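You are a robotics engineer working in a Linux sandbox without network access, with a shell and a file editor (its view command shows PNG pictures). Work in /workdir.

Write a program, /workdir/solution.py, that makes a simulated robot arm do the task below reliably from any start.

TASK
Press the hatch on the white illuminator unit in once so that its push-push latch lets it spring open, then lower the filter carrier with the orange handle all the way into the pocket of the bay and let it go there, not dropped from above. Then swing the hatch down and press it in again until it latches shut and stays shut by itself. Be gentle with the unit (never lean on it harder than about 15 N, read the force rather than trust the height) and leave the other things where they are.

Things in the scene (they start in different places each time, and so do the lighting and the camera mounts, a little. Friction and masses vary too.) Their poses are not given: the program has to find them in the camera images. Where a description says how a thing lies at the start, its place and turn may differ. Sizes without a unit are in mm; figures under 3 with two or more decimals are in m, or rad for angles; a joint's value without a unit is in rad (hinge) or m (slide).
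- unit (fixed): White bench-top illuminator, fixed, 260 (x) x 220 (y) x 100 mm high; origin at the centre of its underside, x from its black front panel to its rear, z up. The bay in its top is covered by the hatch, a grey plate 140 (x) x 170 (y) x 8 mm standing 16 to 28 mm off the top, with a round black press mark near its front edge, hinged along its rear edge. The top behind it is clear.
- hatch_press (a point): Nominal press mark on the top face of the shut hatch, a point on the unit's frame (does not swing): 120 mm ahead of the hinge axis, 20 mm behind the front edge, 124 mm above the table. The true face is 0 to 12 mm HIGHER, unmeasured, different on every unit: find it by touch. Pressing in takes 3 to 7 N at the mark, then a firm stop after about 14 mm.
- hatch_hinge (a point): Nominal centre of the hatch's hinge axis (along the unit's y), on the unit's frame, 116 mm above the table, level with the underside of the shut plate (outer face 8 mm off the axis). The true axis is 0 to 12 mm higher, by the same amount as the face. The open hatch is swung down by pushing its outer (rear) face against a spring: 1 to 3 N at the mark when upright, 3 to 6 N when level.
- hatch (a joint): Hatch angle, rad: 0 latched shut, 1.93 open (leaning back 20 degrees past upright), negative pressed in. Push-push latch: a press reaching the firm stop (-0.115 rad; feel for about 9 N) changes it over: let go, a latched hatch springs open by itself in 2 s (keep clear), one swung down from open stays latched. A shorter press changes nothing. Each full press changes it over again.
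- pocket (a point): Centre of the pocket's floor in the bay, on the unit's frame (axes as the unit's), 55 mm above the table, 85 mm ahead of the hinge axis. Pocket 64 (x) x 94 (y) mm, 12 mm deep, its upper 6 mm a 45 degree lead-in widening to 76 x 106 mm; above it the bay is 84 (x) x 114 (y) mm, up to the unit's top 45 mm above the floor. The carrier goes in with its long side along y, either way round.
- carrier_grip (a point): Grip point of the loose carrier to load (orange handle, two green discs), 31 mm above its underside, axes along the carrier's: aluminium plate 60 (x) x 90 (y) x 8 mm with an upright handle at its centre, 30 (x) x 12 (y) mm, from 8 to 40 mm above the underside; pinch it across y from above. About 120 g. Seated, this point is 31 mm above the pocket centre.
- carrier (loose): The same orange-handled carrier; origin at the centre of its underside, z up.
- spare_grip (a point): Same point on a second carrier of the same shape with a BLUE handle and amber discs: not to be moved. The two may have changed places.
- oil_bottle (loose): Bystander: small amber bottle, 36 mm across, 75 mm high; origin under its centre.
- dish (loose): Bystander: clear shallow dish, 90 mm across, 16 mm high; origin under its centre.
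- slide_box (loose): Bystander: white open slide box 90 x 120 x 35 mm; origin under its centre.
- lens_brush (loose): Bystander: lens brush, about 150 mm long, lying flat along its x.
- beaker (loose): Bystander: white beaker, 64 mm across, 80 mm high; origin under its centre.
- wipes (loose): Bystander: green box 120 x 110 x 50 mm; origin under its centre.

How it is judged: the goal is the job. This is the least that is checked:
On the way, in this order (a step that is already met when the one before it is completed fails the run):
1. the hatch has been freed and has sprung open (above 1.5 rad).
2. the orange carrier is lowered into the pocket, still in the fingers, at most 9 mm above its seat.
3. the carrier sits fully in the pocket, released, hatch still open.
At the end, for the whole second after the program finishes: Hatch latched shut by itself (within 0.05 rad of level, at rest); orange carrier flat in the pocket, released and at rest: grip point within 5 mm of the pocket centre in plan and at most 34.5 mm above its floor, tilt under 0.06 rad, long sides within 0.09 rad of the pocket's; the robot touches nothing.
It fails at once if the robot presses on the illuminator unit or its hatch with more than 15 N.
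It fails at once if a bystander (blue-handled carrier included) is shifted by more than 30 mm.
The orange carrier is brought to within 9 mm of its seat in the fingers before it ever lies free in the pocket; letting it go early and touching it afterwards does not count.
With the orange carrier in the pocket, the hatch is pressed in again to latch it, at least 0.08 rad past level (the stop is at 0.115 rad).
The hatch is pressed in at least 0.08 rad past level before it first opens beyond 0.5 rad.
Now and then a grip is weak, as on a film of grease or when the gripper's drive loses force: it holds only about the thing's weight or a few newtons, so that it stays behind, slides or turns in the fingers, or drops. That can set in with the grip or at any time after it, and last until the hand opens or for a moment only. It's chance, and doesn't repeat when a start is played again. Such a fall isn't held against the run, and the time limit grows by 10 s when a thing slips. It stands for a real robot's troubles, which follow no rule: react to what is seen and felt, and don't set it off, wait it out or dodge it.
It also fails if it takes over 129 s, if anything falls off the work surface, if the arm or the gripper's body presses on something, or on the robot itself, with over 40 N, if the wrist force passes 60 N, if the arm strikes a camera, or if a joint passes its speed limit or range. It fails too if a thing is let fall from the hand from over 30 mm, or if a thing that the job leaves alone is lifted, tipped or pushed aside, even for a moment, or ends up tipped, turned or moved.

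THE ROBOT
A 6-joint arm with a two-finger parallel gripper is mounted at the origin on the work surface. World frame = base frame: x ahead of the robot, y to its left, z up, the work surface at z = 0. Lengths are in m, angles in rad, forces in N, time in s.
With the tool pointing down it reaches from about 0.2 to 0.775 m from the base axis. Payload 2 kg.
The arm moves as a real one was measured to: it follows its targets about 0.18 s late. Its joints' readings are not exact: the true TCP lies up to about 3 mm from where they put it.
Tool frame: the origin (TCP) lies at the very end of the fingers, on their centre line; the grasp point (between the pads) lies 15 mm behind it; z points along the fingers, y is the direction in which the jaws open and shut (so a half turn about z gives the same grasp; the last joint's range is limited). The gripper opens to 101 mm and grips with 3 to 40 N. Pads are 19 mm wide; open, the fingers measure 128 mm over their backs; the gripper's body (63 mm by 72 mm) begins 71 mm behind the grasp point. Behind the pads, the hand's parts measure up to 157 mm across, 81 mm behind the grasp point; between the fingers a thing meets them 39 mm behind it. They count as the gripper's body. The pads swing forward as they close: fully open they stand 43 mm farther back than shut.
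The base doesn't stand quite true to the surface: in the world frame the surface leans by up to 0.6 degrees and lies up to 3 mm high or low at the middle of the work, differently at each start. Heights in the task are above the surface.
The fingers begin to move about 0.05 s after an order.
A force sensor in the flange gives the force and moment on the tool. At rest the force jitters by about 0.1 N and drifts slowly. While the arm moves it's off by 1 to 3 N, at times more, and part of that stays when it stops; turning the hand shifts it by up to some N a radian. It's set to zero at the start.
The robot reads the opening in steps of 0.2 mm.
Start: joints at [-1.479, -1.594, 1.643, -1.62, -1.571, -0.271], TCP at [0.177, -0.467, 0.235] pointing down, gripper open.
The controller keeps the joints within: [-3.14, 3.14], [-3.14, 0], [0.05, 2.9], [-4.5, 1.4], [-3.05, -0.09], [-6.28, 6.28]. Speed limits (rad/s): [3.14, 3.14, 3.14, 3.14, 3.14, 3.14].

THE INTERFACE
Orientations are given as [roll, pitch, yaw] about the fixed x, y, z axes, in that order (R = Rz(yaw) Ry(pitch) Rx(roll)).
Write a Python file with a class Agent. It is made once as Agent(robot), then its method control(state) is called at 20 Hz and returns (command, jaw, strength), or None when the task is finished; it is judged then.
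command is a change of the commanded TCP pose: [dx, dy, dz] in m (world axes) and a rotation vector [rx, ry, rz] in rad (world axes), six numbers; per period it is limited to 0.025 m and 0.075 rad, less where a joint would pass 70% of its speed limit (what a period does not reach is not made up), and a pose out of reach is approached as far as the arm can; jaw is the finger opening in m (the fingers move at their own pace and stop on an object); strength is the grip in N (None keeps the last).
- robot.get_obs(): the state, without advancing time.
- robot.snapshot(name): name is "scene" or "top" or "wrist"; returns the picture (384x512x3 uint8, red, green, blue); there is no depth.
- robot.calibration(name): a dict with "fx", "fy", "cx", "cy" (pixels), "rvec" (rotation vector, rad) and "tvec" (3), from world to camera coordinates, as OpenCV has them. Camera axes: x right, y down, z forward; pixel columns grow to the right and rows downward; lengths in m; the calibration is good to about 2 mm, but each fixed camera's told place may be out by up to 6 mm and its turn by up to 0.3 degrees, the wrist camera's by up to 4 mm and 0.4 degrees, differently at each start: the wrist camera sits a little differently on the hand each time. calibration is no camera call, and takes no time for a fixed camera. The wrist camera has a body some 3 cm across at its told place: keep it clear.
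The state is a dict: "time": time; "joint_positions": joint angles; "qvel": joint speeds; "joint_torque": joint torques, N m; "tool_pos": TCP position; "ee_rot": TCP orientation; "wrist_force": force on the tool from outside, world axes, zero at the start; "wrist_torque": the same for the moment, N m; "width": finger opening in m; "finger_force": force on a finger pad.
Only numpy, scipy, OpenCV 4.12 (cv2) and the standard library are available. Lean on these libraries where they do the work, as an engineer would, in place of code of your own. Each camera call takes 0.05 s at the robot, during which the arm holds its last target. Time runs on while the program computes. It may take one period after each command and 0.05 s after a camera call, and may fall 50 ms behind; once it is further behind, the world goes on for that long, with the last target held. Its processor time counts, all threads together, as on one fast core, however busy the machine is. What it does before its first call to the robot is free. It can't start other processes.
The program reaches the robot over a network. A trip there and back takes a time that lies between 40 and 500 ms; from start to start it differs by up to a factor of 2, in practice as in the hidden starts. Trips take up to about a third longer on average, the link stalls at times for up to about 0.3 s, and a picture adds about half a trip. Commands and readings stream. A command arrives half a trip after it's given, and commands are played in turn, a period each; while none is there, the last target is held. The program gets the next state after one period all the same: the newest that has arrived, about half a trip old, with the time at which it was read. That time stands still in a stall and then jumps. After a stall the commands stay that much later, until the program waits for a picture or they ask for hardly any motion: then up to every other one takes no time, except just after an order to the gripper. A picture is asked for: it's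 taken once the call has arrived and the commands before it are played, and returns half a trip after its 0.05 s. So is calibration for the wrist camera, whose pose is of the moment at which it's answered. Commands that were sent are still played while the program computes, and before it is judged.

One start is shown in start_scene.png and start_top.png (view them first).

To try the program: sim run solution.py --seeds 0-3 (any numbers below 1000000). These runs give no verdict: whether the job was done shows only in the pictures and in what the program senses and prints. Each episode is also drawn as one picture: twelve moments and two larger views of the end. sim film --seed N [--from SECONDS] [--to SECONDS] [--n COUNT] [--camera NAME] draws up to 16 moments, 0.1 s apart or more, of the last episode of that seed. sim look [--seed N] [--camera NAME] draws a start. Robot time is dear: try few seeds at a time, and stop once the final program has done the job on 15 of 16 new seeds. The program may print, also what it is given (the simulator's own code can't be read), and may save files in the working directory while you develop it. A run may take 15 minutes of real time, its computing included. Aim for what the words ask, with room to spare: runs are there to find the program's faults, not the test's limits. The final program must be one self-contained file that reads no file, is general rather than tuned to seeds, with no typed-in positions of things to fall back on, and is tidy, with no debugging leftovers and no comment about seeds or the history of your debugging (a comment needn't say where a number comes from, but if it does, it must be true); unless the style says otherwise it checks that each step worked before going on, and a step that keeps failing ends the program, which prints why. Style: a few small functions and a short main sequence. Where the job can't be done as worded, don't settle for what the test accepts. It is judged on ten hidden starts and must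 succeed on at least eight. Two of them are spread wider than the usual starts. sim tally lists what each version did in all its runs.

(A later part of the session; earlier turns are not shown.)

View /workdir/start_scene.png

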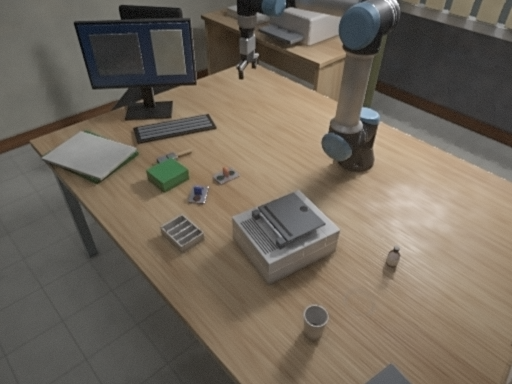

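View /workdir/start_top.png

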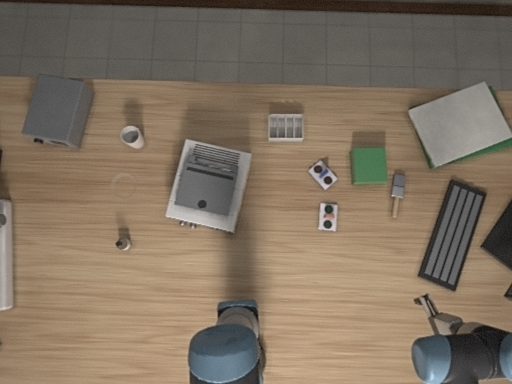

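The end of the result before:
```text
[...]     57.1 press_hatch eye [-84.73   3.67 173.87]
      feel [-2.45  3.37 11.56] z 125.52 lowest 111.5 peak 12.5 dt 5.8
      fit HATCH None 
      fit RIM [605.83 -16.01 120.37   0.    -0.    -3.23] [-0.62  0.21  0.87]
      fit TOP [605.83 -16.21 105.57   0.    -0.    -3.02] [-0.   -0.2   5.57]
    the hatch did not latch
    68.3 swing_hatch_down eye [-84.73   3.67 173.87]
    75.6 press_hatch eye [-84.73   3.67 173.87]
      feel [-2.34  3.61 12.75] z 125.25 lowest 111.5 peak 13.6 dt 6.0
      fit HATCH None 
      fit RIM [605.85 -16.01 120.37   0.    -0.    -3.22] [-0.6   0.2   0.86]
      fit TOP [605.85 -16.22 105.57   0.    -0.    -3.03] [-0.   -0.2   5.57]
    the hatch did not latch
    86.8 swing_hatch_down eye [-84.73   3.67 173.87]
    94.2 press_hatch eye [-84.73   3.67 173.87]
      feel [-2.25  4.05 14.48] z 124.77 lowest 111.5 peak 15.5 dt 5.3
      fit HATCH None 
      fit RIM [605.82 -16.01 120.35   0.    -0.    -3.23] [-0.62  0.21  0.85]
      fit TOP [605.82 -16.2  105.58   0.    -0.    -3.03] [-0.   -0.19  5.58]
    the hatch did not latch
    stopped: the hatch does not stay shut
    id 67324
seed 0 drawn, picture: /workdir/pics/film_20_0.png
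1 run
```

```bash
cd /workdir; sim film --seed 0 --from 50 --to 66 --n 16; cat > a.py <<'E'
import pickle,sys,numpy as np
np.set_printoptions(precision=2,suppress=True,linewidth=150)
L,P=pickle.load(open(f'd/r_{sys.argv[1]}.pkl','rb'))
t0,t1,k=map(float,sys.argv[2:5]);f0=None
for i,(tag,st,p) in enumerate(L):
    if t0<st['time']<t1:
        if f0 is None:f0=st['wrist_force']
        if i%int(k)==0:print(tag[:6],round(st['time'],2),p[:3]*1e3,st['tool_pos']*1e3,st['wrist_force']-f0,round(st['width']*1e3,1),round(st['finger_force'],1))
E
python3 a.py 67324 49.7 65.5 3;echo; python3 a.py 67324 9.9 19 3
```

```text
picture: /workdir/pics/part_0_0.png
swing_ 49.81 [650.2  -18.51 291.5 ] [641.39 -18.04 291.5 ] [ 0.11  0.08 -0.2 ] -0.0 0.0
swing_ 50.0 [674.25 -19.77 291.5 ] [641.4  -18.04 291.51] [-0.    0.07 -0.17] -0.0 0.0
swing_ 50.15 [707.1  -21.49 291.5 ] [641.4  -18.04 291.51] [-0.11  0.09 -0.27] -0.0 0.0
swing_ 50.27 [739.95 -23.21 291.5 ] [642.63 -18.1  291.56] [-0.18  0.19 -0.31] -0.0 0.0
swing_ 50.44 [764.   -24.47 291.5 ] [654.99 -18.76 291.62] [-0.55  0.25  0.11] -0.0 0.0
swing_ 50.6 [772.8  -24.93 291.5 ] [680.75 -20.15 291.54] [-0.48  0.43  1.93] -0.0 0.0
swing_ 50.73 [772.8  -24.93 286.31] [708.65 -21.64 291.41] [0.09 1.16 1.82] -0.0 0.0
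swing_ 50.9 [772.8  -24.93 272.49] [742.27 -23.42 291.29] [-1.17  0.01  1.17] -0.0 0.0
swing_ 51.05 [772.8  -24.93 254.69] [762.73 -24.46 291.31] [-0.36  0.05  1.94] -0.0 0.0
swing_ 51.2 [772.8  -24.93 238.92] [770.35 -24.83 291.18] [0.36 0.21 2.2 ] -0.0 0.0
swing_ 51.34 [772.8  -24.93 230.49] [772.33 -24.92 288.06] [0.23 0.44 2.52] -0.0 0.0
swing_ 51.5 [772.8  -24.93 229.9 ] [772.85 -24.96 276.89] [0.19 0.67 2.45] -0.0 0.0
swing_ 51.65 [772.8  -24.93 229.9 ] [772.96 -24.97 260.91] [-0.22 -0.12  1.9 ] -0.0 0.0
swing_ 51.78 [772.8  -24.93 229.9 ] [772.91 -24.95 246.5 ] [0.21 0.24 1.88] -0.0 0.0
swing_ 51.94 [772.8  -24.93 229.9 ] [772.78 -24.92 234.61] [-0.75 -0.39  1.2 ] -0.0 0.0
swing_ 52.09 [772.8  -24.93 229.9 ] [772.78 -24.92 230.85] [-0.36 -0.12  1.14] -0.0 0.0
swing_ 52.23 [772.59 -24.92 230.06] [772.79 -24.93 230.09] [-0.26 -0.14  1.12] -0.0 0.0
swing_ 52.4 [771.5  -24.86 230.87] [772.8  -24.94 229.94] [-0.25 -0.37  0.94] -0.0 0.0
swing_ 52.55 [769.46 -24.76 232.34] [772.8  -24.93 229.92] [-0.22 -0.43  1.04] -0.0 0.0
swing_ 52.69 [766.44 -24.6  234.39] [772.77 -24.93 229.92] [ 0.01 -0.46  0.8 ] -0.0 0.0
swing_ 52.84 [762.42 -24.39 236.92] [772.35 -24.95 230.21] [ 0.43 -0.27  1.13] -0.0 0.0
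swing_ 53.0 [757.37 -24.12 239.79] [771.05 -24.84 231.14] [0.4  0.26 1.96] -0.0 0.0
swing_ 53.14 [751.29 -23.8  242.85] [769.02 -24.73 232.59] [0.66 0.7  2.55] -0.0 0.1
swing_ 53.3 [744.17 -23.43 245.9 ] [765.74 -24.57 234.77] [1.18 0.03 1.55] -0.0 0.2
swing_ 53.44 [736.04 -23.   248.74] [761.84 -24.37 237.14] [0.49 0.37 2.01] -0.0 0.3
swing_ 53.59 [726.94 -22.53 251.17] [756.74 -24.1  240.05] [ 0.81 -0.12 -0.1 ] -0.0 0.4
swing_ 53.75 [716.99 -22.01 252.98] [750.22 -23.77 243.23] [ 0.93 -0.13  1.48] -0.0 0.5
swing_ 53.9 [706.31 -21.45 254.06] [742.98 -23.4  246.22] [ 1.76 -0.11  1.31] -0.0 0.6
swing_ 54.02 [695.02 -20.86 254.5 ] [736.18 -23.04 248.54] [1.6  0.14 1.17] -0.0 0.7
swing_ 54.19 [683.25 -20.24 253.83] [726.11 -22.51 251.19] [ 1.82 -0.24  1.24] -0.0 0.8
swing_ 54.33 [671.21 -19.61 251.92] [716.7  -22.02 252.81] [2.08 0.27 0.23] -0.0 0.9
swing_ 54.5 [659.16 -18.98 248.74] [704.79 -21.38 254.01] [ 2.88 -0.49 -0.11] -0.0 1.0
swing_ 54.65 [647.33 -18.36 244.28] [693.51 -20.79 254.2 ] [ 2.57 -0.36 -0.2 ] -0.0 1.2
swing_ 54.8 [635.96 -17.76 238.61] [681.78 -20.16 253.3 ] [ 3.76 -0.07 -0.42] -0.0 1.6
swing_ 54.95 [625.27 -17.2  231.84] [669.89 -19.51 251.26] [ 4.08 -0.02 -1.09] 0.0 1.7
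swing_ 55.08 [615.44 -16.69 224.15] [659.31 -18.93 248.41] [ 4.46  0.32 -0.12] 0.0 1.8
swing_ 55.23 [606.62 -16.23 215.74] [647.62 -18.3  244.04] [ 5.16  0.43 -0.21] 0.0 1.9
swing_ 55.4 [598.9  -15.82 206.85] [635.18 -17.59 237.76] [5.93 0.83 1.02] 0.0 2.0
swing_ 55.55 [592.31 -15.48 197.73] [624.74 -17.02 230.99] [6.   1.4  0.82] 0.0 2.1
swing_ 55.7 [586.84 -15.19 188.64] [615.11 -16.47 223.29] [5.75 0.69 1.14] 0.0 2.2
swing_ 55.85 [582.44 -14.96 179.82] [606.52 -15.98 214.92] [5.31 2.46 2.61] 0.0 2.2
swing_ 56.0 [579.02 -14.78 171.48] [599.   -15.53 206.1 ] [6.44 2.12 3.3 ] 0.0 2.3
swing_ 56.12 [576.44 -14.64 163.83] [593.59 -15.22 198.59] [5.54 2.2  2.83] 0.0 2.3
swing_ 56.28 [574.57 -14.55 157.03] [587.81 -14.89 189.09] [5.17 2.52 3.22] 0.0 2.3
swing_ 56.45 [573.28 -14.48 151.22] [582.98 -14.63 179.41] [4.46 2.09 4.04] 0.0 2.4
swing_ 56.6 [572.43 -14.43 146.5 ] [579.62 -14.4  171.19] [5.12 3.04 4.14] 0.0 2.4
swing_ 56.74 [571.91 -14.41 142.96] [577.21 -14.29 164.09] [4.63 2.65 4.55] 0.0 2.4
swing_ 56.9 [571.62 -14.39 140.63] [575.25 -14.2  157.05] [4.11 2.57 5.46] 0.0 2.4
swing_ 57.05 [571.5  -14.39 139.57] [573.98 -14.15 151.4 ] [3.71 3.56 4.89] 0.0 2.3
press_ 57.19 [571.51 -14.38 139.11] [573.15 -14.11 147.06] [3.5  2.87 4.65] 0.0 2.3
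press_ 57.33 [571.53 -14.36 138.64] [572.65 -14.1  143.94] [3.21 2.63 4.67] 0.0 2.2
press_ 57.5 [571.55 -14.34 138.15] [572.27 -14.08 141.29] [3.92 2.88 4.35] 0.0 2.2
press_ 57.65 [571.57 -14.33 137.67] [572.16 -14.08 140.27] [2.97 2.36 4.61] 0.0 2.2
press_ 57.8 [571.59 -14.32 137.21] [572.14 -14.05 139.66] [3.07 2.53 5.01] 0.0 2.2
press_ 57.95 [571.61 -14.3  136.74] [572.12 -14.03 139.14] [2.85 2.83 4.58] 0.0 2.2
press_ 58.08 [571.62 -14.28 136.27] [572.1  -14.01 138.7 ] [2.24 3.53 4.77] 0.0 2.3
press_ 58.24 [571.64 -14.26 135.82] [572.1  -13.97 138.19] [1.61 2.81 5.07] 0.0 2.3
press_ 58.4 [571.65 -14.25 135.4 ] [572.09 -13.96 137.69] [1.39 3.28 5.35] 0.0 2.4
press_ 58.55 [571.65 -14.23 134.98] [572.07 -13.93 137.21] [1.3  3.55 5.52] 0.0 2.4
press_ 58.7 [571.66 -14.21 134.56] [572.07 -13.91 136.74] [1.04 3.48 5.29] 0.0 2.4
press_ 58.84 [571.67 -14.18 134.11] [572.06 -13.89 136.31] [1.12 4.14 4.59] 0.0 2.4
press_ 59.0 [571.68 -14.16 133.64] [572.05 -13.87 135.85] [0.61 3.75 4.89] 0.0 2.4
press_ 59.15 [571.68 -14.14 133.19] [572.05 -13.85 135.42] [0.67 3.51 5.02] 0.0 2.4
press_ 59.3 [571.69 -14.12 132.74] [572.03 -13.82 134.98] [0.66 3.74 4.7 ] 0.0 2.4
press_ 59.45 [571.69 -14.1  132.27] [572.04 -13.81 134.53] [0.8  3.37 4.82] 0.0 2.4
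press_ 59.59 [571.7  -14.08 131.81] [572.02 -13.77 134.08] [0.6  3.39 5.15] 0.0 2.4
press_ 59.75 [571.7  -14.06 131.36] [572.02 -13.76 133.6 ] [0.85 3.6  4.73] 0.0 2.4
press_ 59.89 [571.71 -14.04 130.89] [572.03 -13.74 133.17] [0.76 2.99 4.74] 0.0 2.4
press_ 60.05 [571.71 -14.02 130.42] [572.02 -13.71 132.67] [1.16 3.02 4.51] 0.0 2.4
press_ 60.17 [571.72 -14.   129.93] [572.01 -13.69 132.31] [1.14 2.92 4.41] 0.0 2.4
press_ 60.34 [571.72 -13.98 129.47] [572.02 -13.68 131.77] [0.61 3.46 4.85] 0.0 2.4
press_ 60.48 [571.73 -13.96 129.  ] [572.02 -13.65 131.33] [0.41 3.45 4.5 ] 0.0 2.4
press_ 60.64 [571.73 -13.94 128.51] [572.02 -13.63 130.82] [0.46 2.58 4.75] 0.0 2.4
press_ 60.78 [571.73 -13.93 128.05] [572.03 -13.62 130.37] [0.75 2.55 4.71] 0.0 2.3
press_ 60.91 [571.74 -13.92 127.59] [572.03 -13.6  129.97] [0.74 2.44 4.85] 0.0 2.3
press_ 61.08 [571.74 -13.9  127.13] [572.04 -13.58 129.43] [0.94 2.28 4.56] 0.0 2.2
press_ 61.25 [571.75 -13.89 126.64] [572.04 -13.56 128.87] [1.18 2.35 4.43] 0.0 2.1
press_ 61.4 [571.76 -13.87 126.15] [572.04 -13.53 128.38] [0.83 2.99 4.85] 0.0 2.0
press_ 61.52 [571.76 -13.86 125.75] [572.08 -13.53 128.09] [0.02 3.14 6.46] 0.0 3.0
press_ 61.67 [571.76 -13.84 125.44] [572.11 -13.53 127.76] [-0.24  3.25  6.03] 0.0 3.0
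press_ 61.84 [571.76 -13.82 125.08] [572.12 -13.51 127.17] [-0.69  3.59  8.13] 0.0 4.1
press_ 61.98 [571.76 -13.8  124.79] [572.13 -13.48 126.77] [-0.39  3.88  6.86] 0.0 3.6
press_ 62.13 [571.75 -13.77 124.58] [572.16 -13.48 126.47] [-0.84  3.88  8.96] 0.0 4.4
press_ 62.3 [571.75 -13.77 124.58] [572.19 -13.47 126.15] [-1.19  3.7   9.34] 0.0 4.6
press_ 62.45 [571.75 -13.77 124.58] [572.2  -13.46 125.9 ] [-2.09  3.7  10.82] 0.0 5.3
press_ 62.6 [571.75 -13.77 124.58] [572.21 -13.44 125.65] [-2.38  3.65 10.92] 0.0 5.5
press_ 62.75 [571.75 -13.77 124.58] [572.22 -13.43 125.55] [-2.7   3.31 11.47] 0.0 5.7
press_ 62.9 [571.75 -13.77 124.58] [572.22 -13.43 125.51] [-2.58  3.3  11.42] 0.0 5.7
press_ 63.05 [571.75 -13.77 128.7 ] [572.22 -13.43 125.52] [-2.75  3.62 11.86] 0.0 5.7
press_ 63.2 [571.75 -13.77 137.67] [572.22 -13.43 125.51] [-2.68  3.47 11.63] 0.0 5.8
press_ 63.34 [571.75 -13.77 144.09] [572.23 -13.43 125.52] [-2.53  3.53 11.73] 0.0 5.7
press_ 63.5 [568.79 -13.62 146.31] [572.13 -13.42 126.36] [-1.67  2.73  8.66] 0.0 4.4
press_ 63.65 [554.79 -12.89 154.49] [571.99 -13.43 131.21] [0.23 1.92 3.29] 0.0 1.9
press_ 63.8 [535.13 -11.86 165.97] [572.16 -13.55 138.95] [2.35 1.98 2.61] 0.0 1.7
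press_ 63.95 [518.37 -10.98 175.76] [571.97 -13.75 143.94] [4.38 1.1  3.42] 0.0 1.8
press_ 64.1 [511.84 -10.64 179.58] [565.75 -13.54 148.48] [ 3.62 -0.1   1.77] -0.0 1.6
press_ 64.22 [511.84 -10.64 190.27] [554.06 -12.97 155.44] [ 2.52 -0.35  1.52] -0.0 1.1
press_ 64.39 [511.84 -10.64 218.25] [533.88 -11.86 166.97] [-0.1   0.16  0.48] -0.0 0.0
press_ 64.55 [511.84 -10.64 252.83] [518.97 -11.05 175.77] [0.41 0.39 0.88] -0.0 0.0
press_ 64.66 [511.84 -10.64 280.81] [514.22 -10.75 179.32] [-0.17  0.33 -0.44] -0.0 0.0
press_ 64.85 [511.84 -10.64 291.5 ] [512.11 -10.65 196.58] [ 0.24  0.18 -0.94] -0.0 0.0
press_ 65.0 [511.84 -10.64 291.5 ] [512.26 -10.74 224.54] [ 0.07  0.52 -0.51] -0.0 0.0
press_ 65.15 [511.84 -10.64 291.5 ] [512.46 -10.82 256.32] [-0.42 -0.34 -0.38] -0.0 0.0
press_ 65.29 [511.84 -10.64 291.5 ] [512.35 -10.8  279.12] [0.76 0.18 0.86] -0.0 0.0
press_ 65.45 [522.12 -11.22 291.5 ] [512.04 -10.69 289.11] [ 0.36  0.01 -0.53] 16.7 0.0

press_ 10.03 [568.5  -14.23 150.58] [568.51 -14.24 150.88] [ 0.12 -0.09 -0.18] -0.0 0.0
press_ 10.19 [568.5  -14.23 149.73] [568.51 -14.24 150.9 ] [0.34 0.07 0.22] -0.0 0.0
press_ 10.34 [568.5  -14.23 148.87] [568.5  -14.23 150.88] [ 0.19 -0.11  0.07] -0.0 0.0
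press_ 10.49 [568.5  -14.23 148.01] [568.51 -14.24 150.85] [ 0.06 -0.17  0.02] -0.0 0.0
press_ 10.64 [568.5  -14.23 147.17] [568.51 -14.22 150.38] [ 0.27 -0.3   0.21] -0.0 0.0
press_ 10.79 [568.5  -14.22 146.34] [568.51 -14.23 149.61] [-0.18  0.19  0.48] -0.0 0.0
press_ 10.92 [568.5  -14.22 145.52] [568.51 -14.23 148.9 ] [0.26 0.77 0.29] -0.0 0.0
press_ 11.09 [568.5  -14.22 144.67] [568.51 -14.22 147.9 ] [ 0.04  0.67 -0.26] -0.0 0.0
press_ 11.24 [568.5  -14.21 143.8 ] [568.51 -14.22 147.06] [-0.33  0.56 -0.82] -0.0 0.0
press_ 11.38 [568.5  -14.21 142.93] [568.51 -14.23 146.29] [-0.83  0.71 -0.48] -0.0 0.0
press_ 11.53 [568.49 -14.2  142.07] [568.5  -14.22 145.45] [-0.38  0.86 -0.18] -0.0 0.0
press_ 11.68 [568.49 -14.2  141.2 ] [568.5  -14.22 144.6 ] [0.05 0.91 0.03] -0.0 0.0
press_ 11.84 [568.49 -14.19 140.34] [568.5  -14.22 143.68] [ 0.29  0.54 -0.42] -0.0 0.0
press_ 11.98 [568.5  -14.19 139.47] [568.5  -14.2  142.87] [ 0.88  0.73 -0.37] -0.0 0.0
press_ 12.12 [568.5  -14.18 138.6 ] [568.49 -14.22 142.07] [0.58 0.54 0.05] -0.0 0.2
press_ 12.27 [568.5  -14.18 137.74] [568.47 -14.19 141.26] [-0.79  0.94  0.13] -0.0 0.3
press_ 12.43 [568.49 -14.17 136.94] [568.43 -14.17 140.34] [-1.32  1.43  0.63] 0.0 0.5
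press_ 12.59 [568.49 -14.15 136.18] [568.41 -14.15 139.39] [-1.2   1.8   1.37] 0.0 0.7
press_ 12.74 [568.48 -14.14 135.45] [568.4  -14.13 138.54] [-1.46  1.64  1.99] 0.0 0.9
press_ 12.89 [568.47 -14.13 134.76] [568.37 -14.1  137.72] [-1.7   1.46  2.29] 0.0 1.1
press_ 13.04 [568.46 -14.12 134.1 ] [568.36 -14.09 136.93] [-1.68  1.25  2.82] 0.0 1.3
press_ 13.16 [568.45 -14.11 133.47] [568.34 -14.07 136.34] [-1.94  1.55  2.99] 0.0 1.4
press_ 13.34 [568.43 -14.1  132.85] [568.32 -14.04 135.46] [-3.13  1.29  3.17] 0.0 1.5
press_ 13.47 [568.41 -14.1  132.24] [568.32 -14.02 134.86] [-3.75  1.65  3.27] 0.0 1.6
press_ 13.64 [568.39 -14.08 131.66] [568.29 -14.   134.14] [-3.36  1.15  3.08] 0.0 1.7
press_ 13.78 [568.37 -14.07 131.07] [568.28 -14.   133.55] [-2.91  1.79  3.45] 0.0 1.8
press_ 13.94 [568.35 -14.06 130.5 ] [568.28 -13.98 132.91] [-3.73  1.98  3.66] 0.0 1.9
press_ 14.07 [568.33 -14.05 129.95] [568.27 -13.97 132.4 ] [-3.27  2.28  3.75] 0.0 1.9
press_ 14.24 [568.31 -14.03 129.42] [568.27 -13.96 131.75] [-3.36  2.16  4.05] 0.0 2.0
press_ 14.39 [568.29 -14.02 128.88] [568.25 -13.94 131.16] [-3.21  1.91  3.87] 0.0 2.0
press_ 14.5 [568.27 -14.01 128.33] [568.25 -13.94 130.77] [-2.96  1.98  4.1 ] 0.0 2.0
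press_ 14.68 [568.25 -14.   127.77] [568.24 -13.92 130.1 ] [-2.84  1.96  3.33] 0.0 2.0
press_ 14.83 [568.24 -13.99 127.2 ] [568.24 -13.91 129.58] [-2.67  1.65  3.51] 0.0 2.0
press_ 14.99 [568.22 -13.98 126.62] [568.24 -13.89 129.  ] [-2.15  1.86  3.53] 0.0 1.9
press_ 15.14 [568.21 -13.96 126.05] [568.24 -13.88 128.46] [-2.66  1.82  3.51] 0.0 1.9
press_ 15.28 [568.19 -13.95 125.5 ] [568.23 -13.87 127.96] [-2.    1.47  3.71] 0.0 1.9
press_ 15.44 [568.18 -13.94 125.05] [568.27 -13.9  127.52] [-3.25  1.25  5.75] 0.0 3.0
press_ 15.59 [568.16 -13.93 124.62] [568.26 -13.88 126.88] [-2.45  0.87  5.25] 0.0 2.8
press_ 15.74 [568.15 -13.92 124.28] [568.28 -13.87 126.43] [-2.09  1.75  6.7 ] 0.0 3.5
press_ 15.89 [568.13 -13.91 124.01] [568.3  -13.86 125.98] [-3.25  2.25  8.17] 0.0 4.4
press_ 16.03 [568.11 -13.89 123.85] [568.31 -13.86 125.64] [-3.31  2.5   8.98] 0.0 4.7
press_ 16.18 [568.11 -13.89 123.85] [568.33 -13.83 125.3 ] [-3.92  2.58  9.93] 0.0 5.3
press_ 16.32 [568.11 -13.89 123.85] [568.35 -13.83 125.07] [-4.37  2.73 10.78] 0.0 5.6
press_ 16.49 [568.11 -13.89 123.85] [568.35 -13.82 124.82] [-4.24  2.65 11.33] 0.0 5.9
press_ 16.62 [568.11 -13.89 123.85] [568.35 -13.82 124.73] [-4.29  2.78 11.57] 0.0 6.1
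press_ 16.76 [568.11 -13.89 123.85] [568.35 -13.82 124.71] [-4.37  2.94 11.5 ] 0.0 6.1
press_ 16.93 [568.11 -13.89 127.3 ] [568.35 -13.82 124.7 ] [-4.2   2.77 11.53] 0.0 6.1
press_ 17.05 [568.11 -13.89 135.27] [568.35 -13.81 124.71] [-4.24  2.65 11.53] 0.0 6.1
press_ 17.24 [568.11 -13.89 142.26] [568.36 -13.82 124.7 ] [-4.16  2.83 11.56] 0.0 6.1
press_ 17.38 [567.36 -13.85 144.29] [568.3  -13.8  125.21] [-3.73  2.01  9.6 ] 0.0 5.3
press_ 17.54 [556.83 -13.3  150.44] [568.14 -13.77 129.52] [-1.83  1.66  2.43] 0.0 2.1
press_ 17.69 [538.15 -12.32 161.35] [568.2  -13.88 136.66] [-1.99  1.75  3.33] 0.0 2.0
press_ 17.84 [519.47 -11.34 172.26] [568.38 -14.01 142.2 ] [1.13 1.19 3.24] -0.0 1.8
press_ 17.99 [508.94 -10.79 178.41] [565.18 -13.89 145.92] [4.18 0.87 2.8 ] -0.0 1.6
press_ 18.14 [508.19 -10.75 183.69] [553.15 -13.23 153.13] [2.3  0.38 1.69] -0.0 1.2
press_ 18.29 [508.19 -10.75 206.86] [535.19 -12.25 163.31] [ 1.47  0.47 -0.22] -0.0 0.0
press_ 18.44 [508.19 -10.75 240.72] [519.09 -11.38 172.8 ] [-0.43  1.05  0.46] -0.0 0.0
press_ 18.59 [508.19 -10.75 272.34] [510.81 -10.89 178.29] [-0.23  1.06 -0.66] -0.0 0.0
press_ 18.74 [508.19 -10.75 289.65] [508.61 -10.76 189.14] [-0.31  0.65 -0.89] -0.0 0.0
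press_ 18.88 [508.19 -10.75 290.87] [508.51 -10.82 211.89] [ 0.99  1.23 -1.07] -0.0 0.0
```

View /workdir/pics/part_0_0.png

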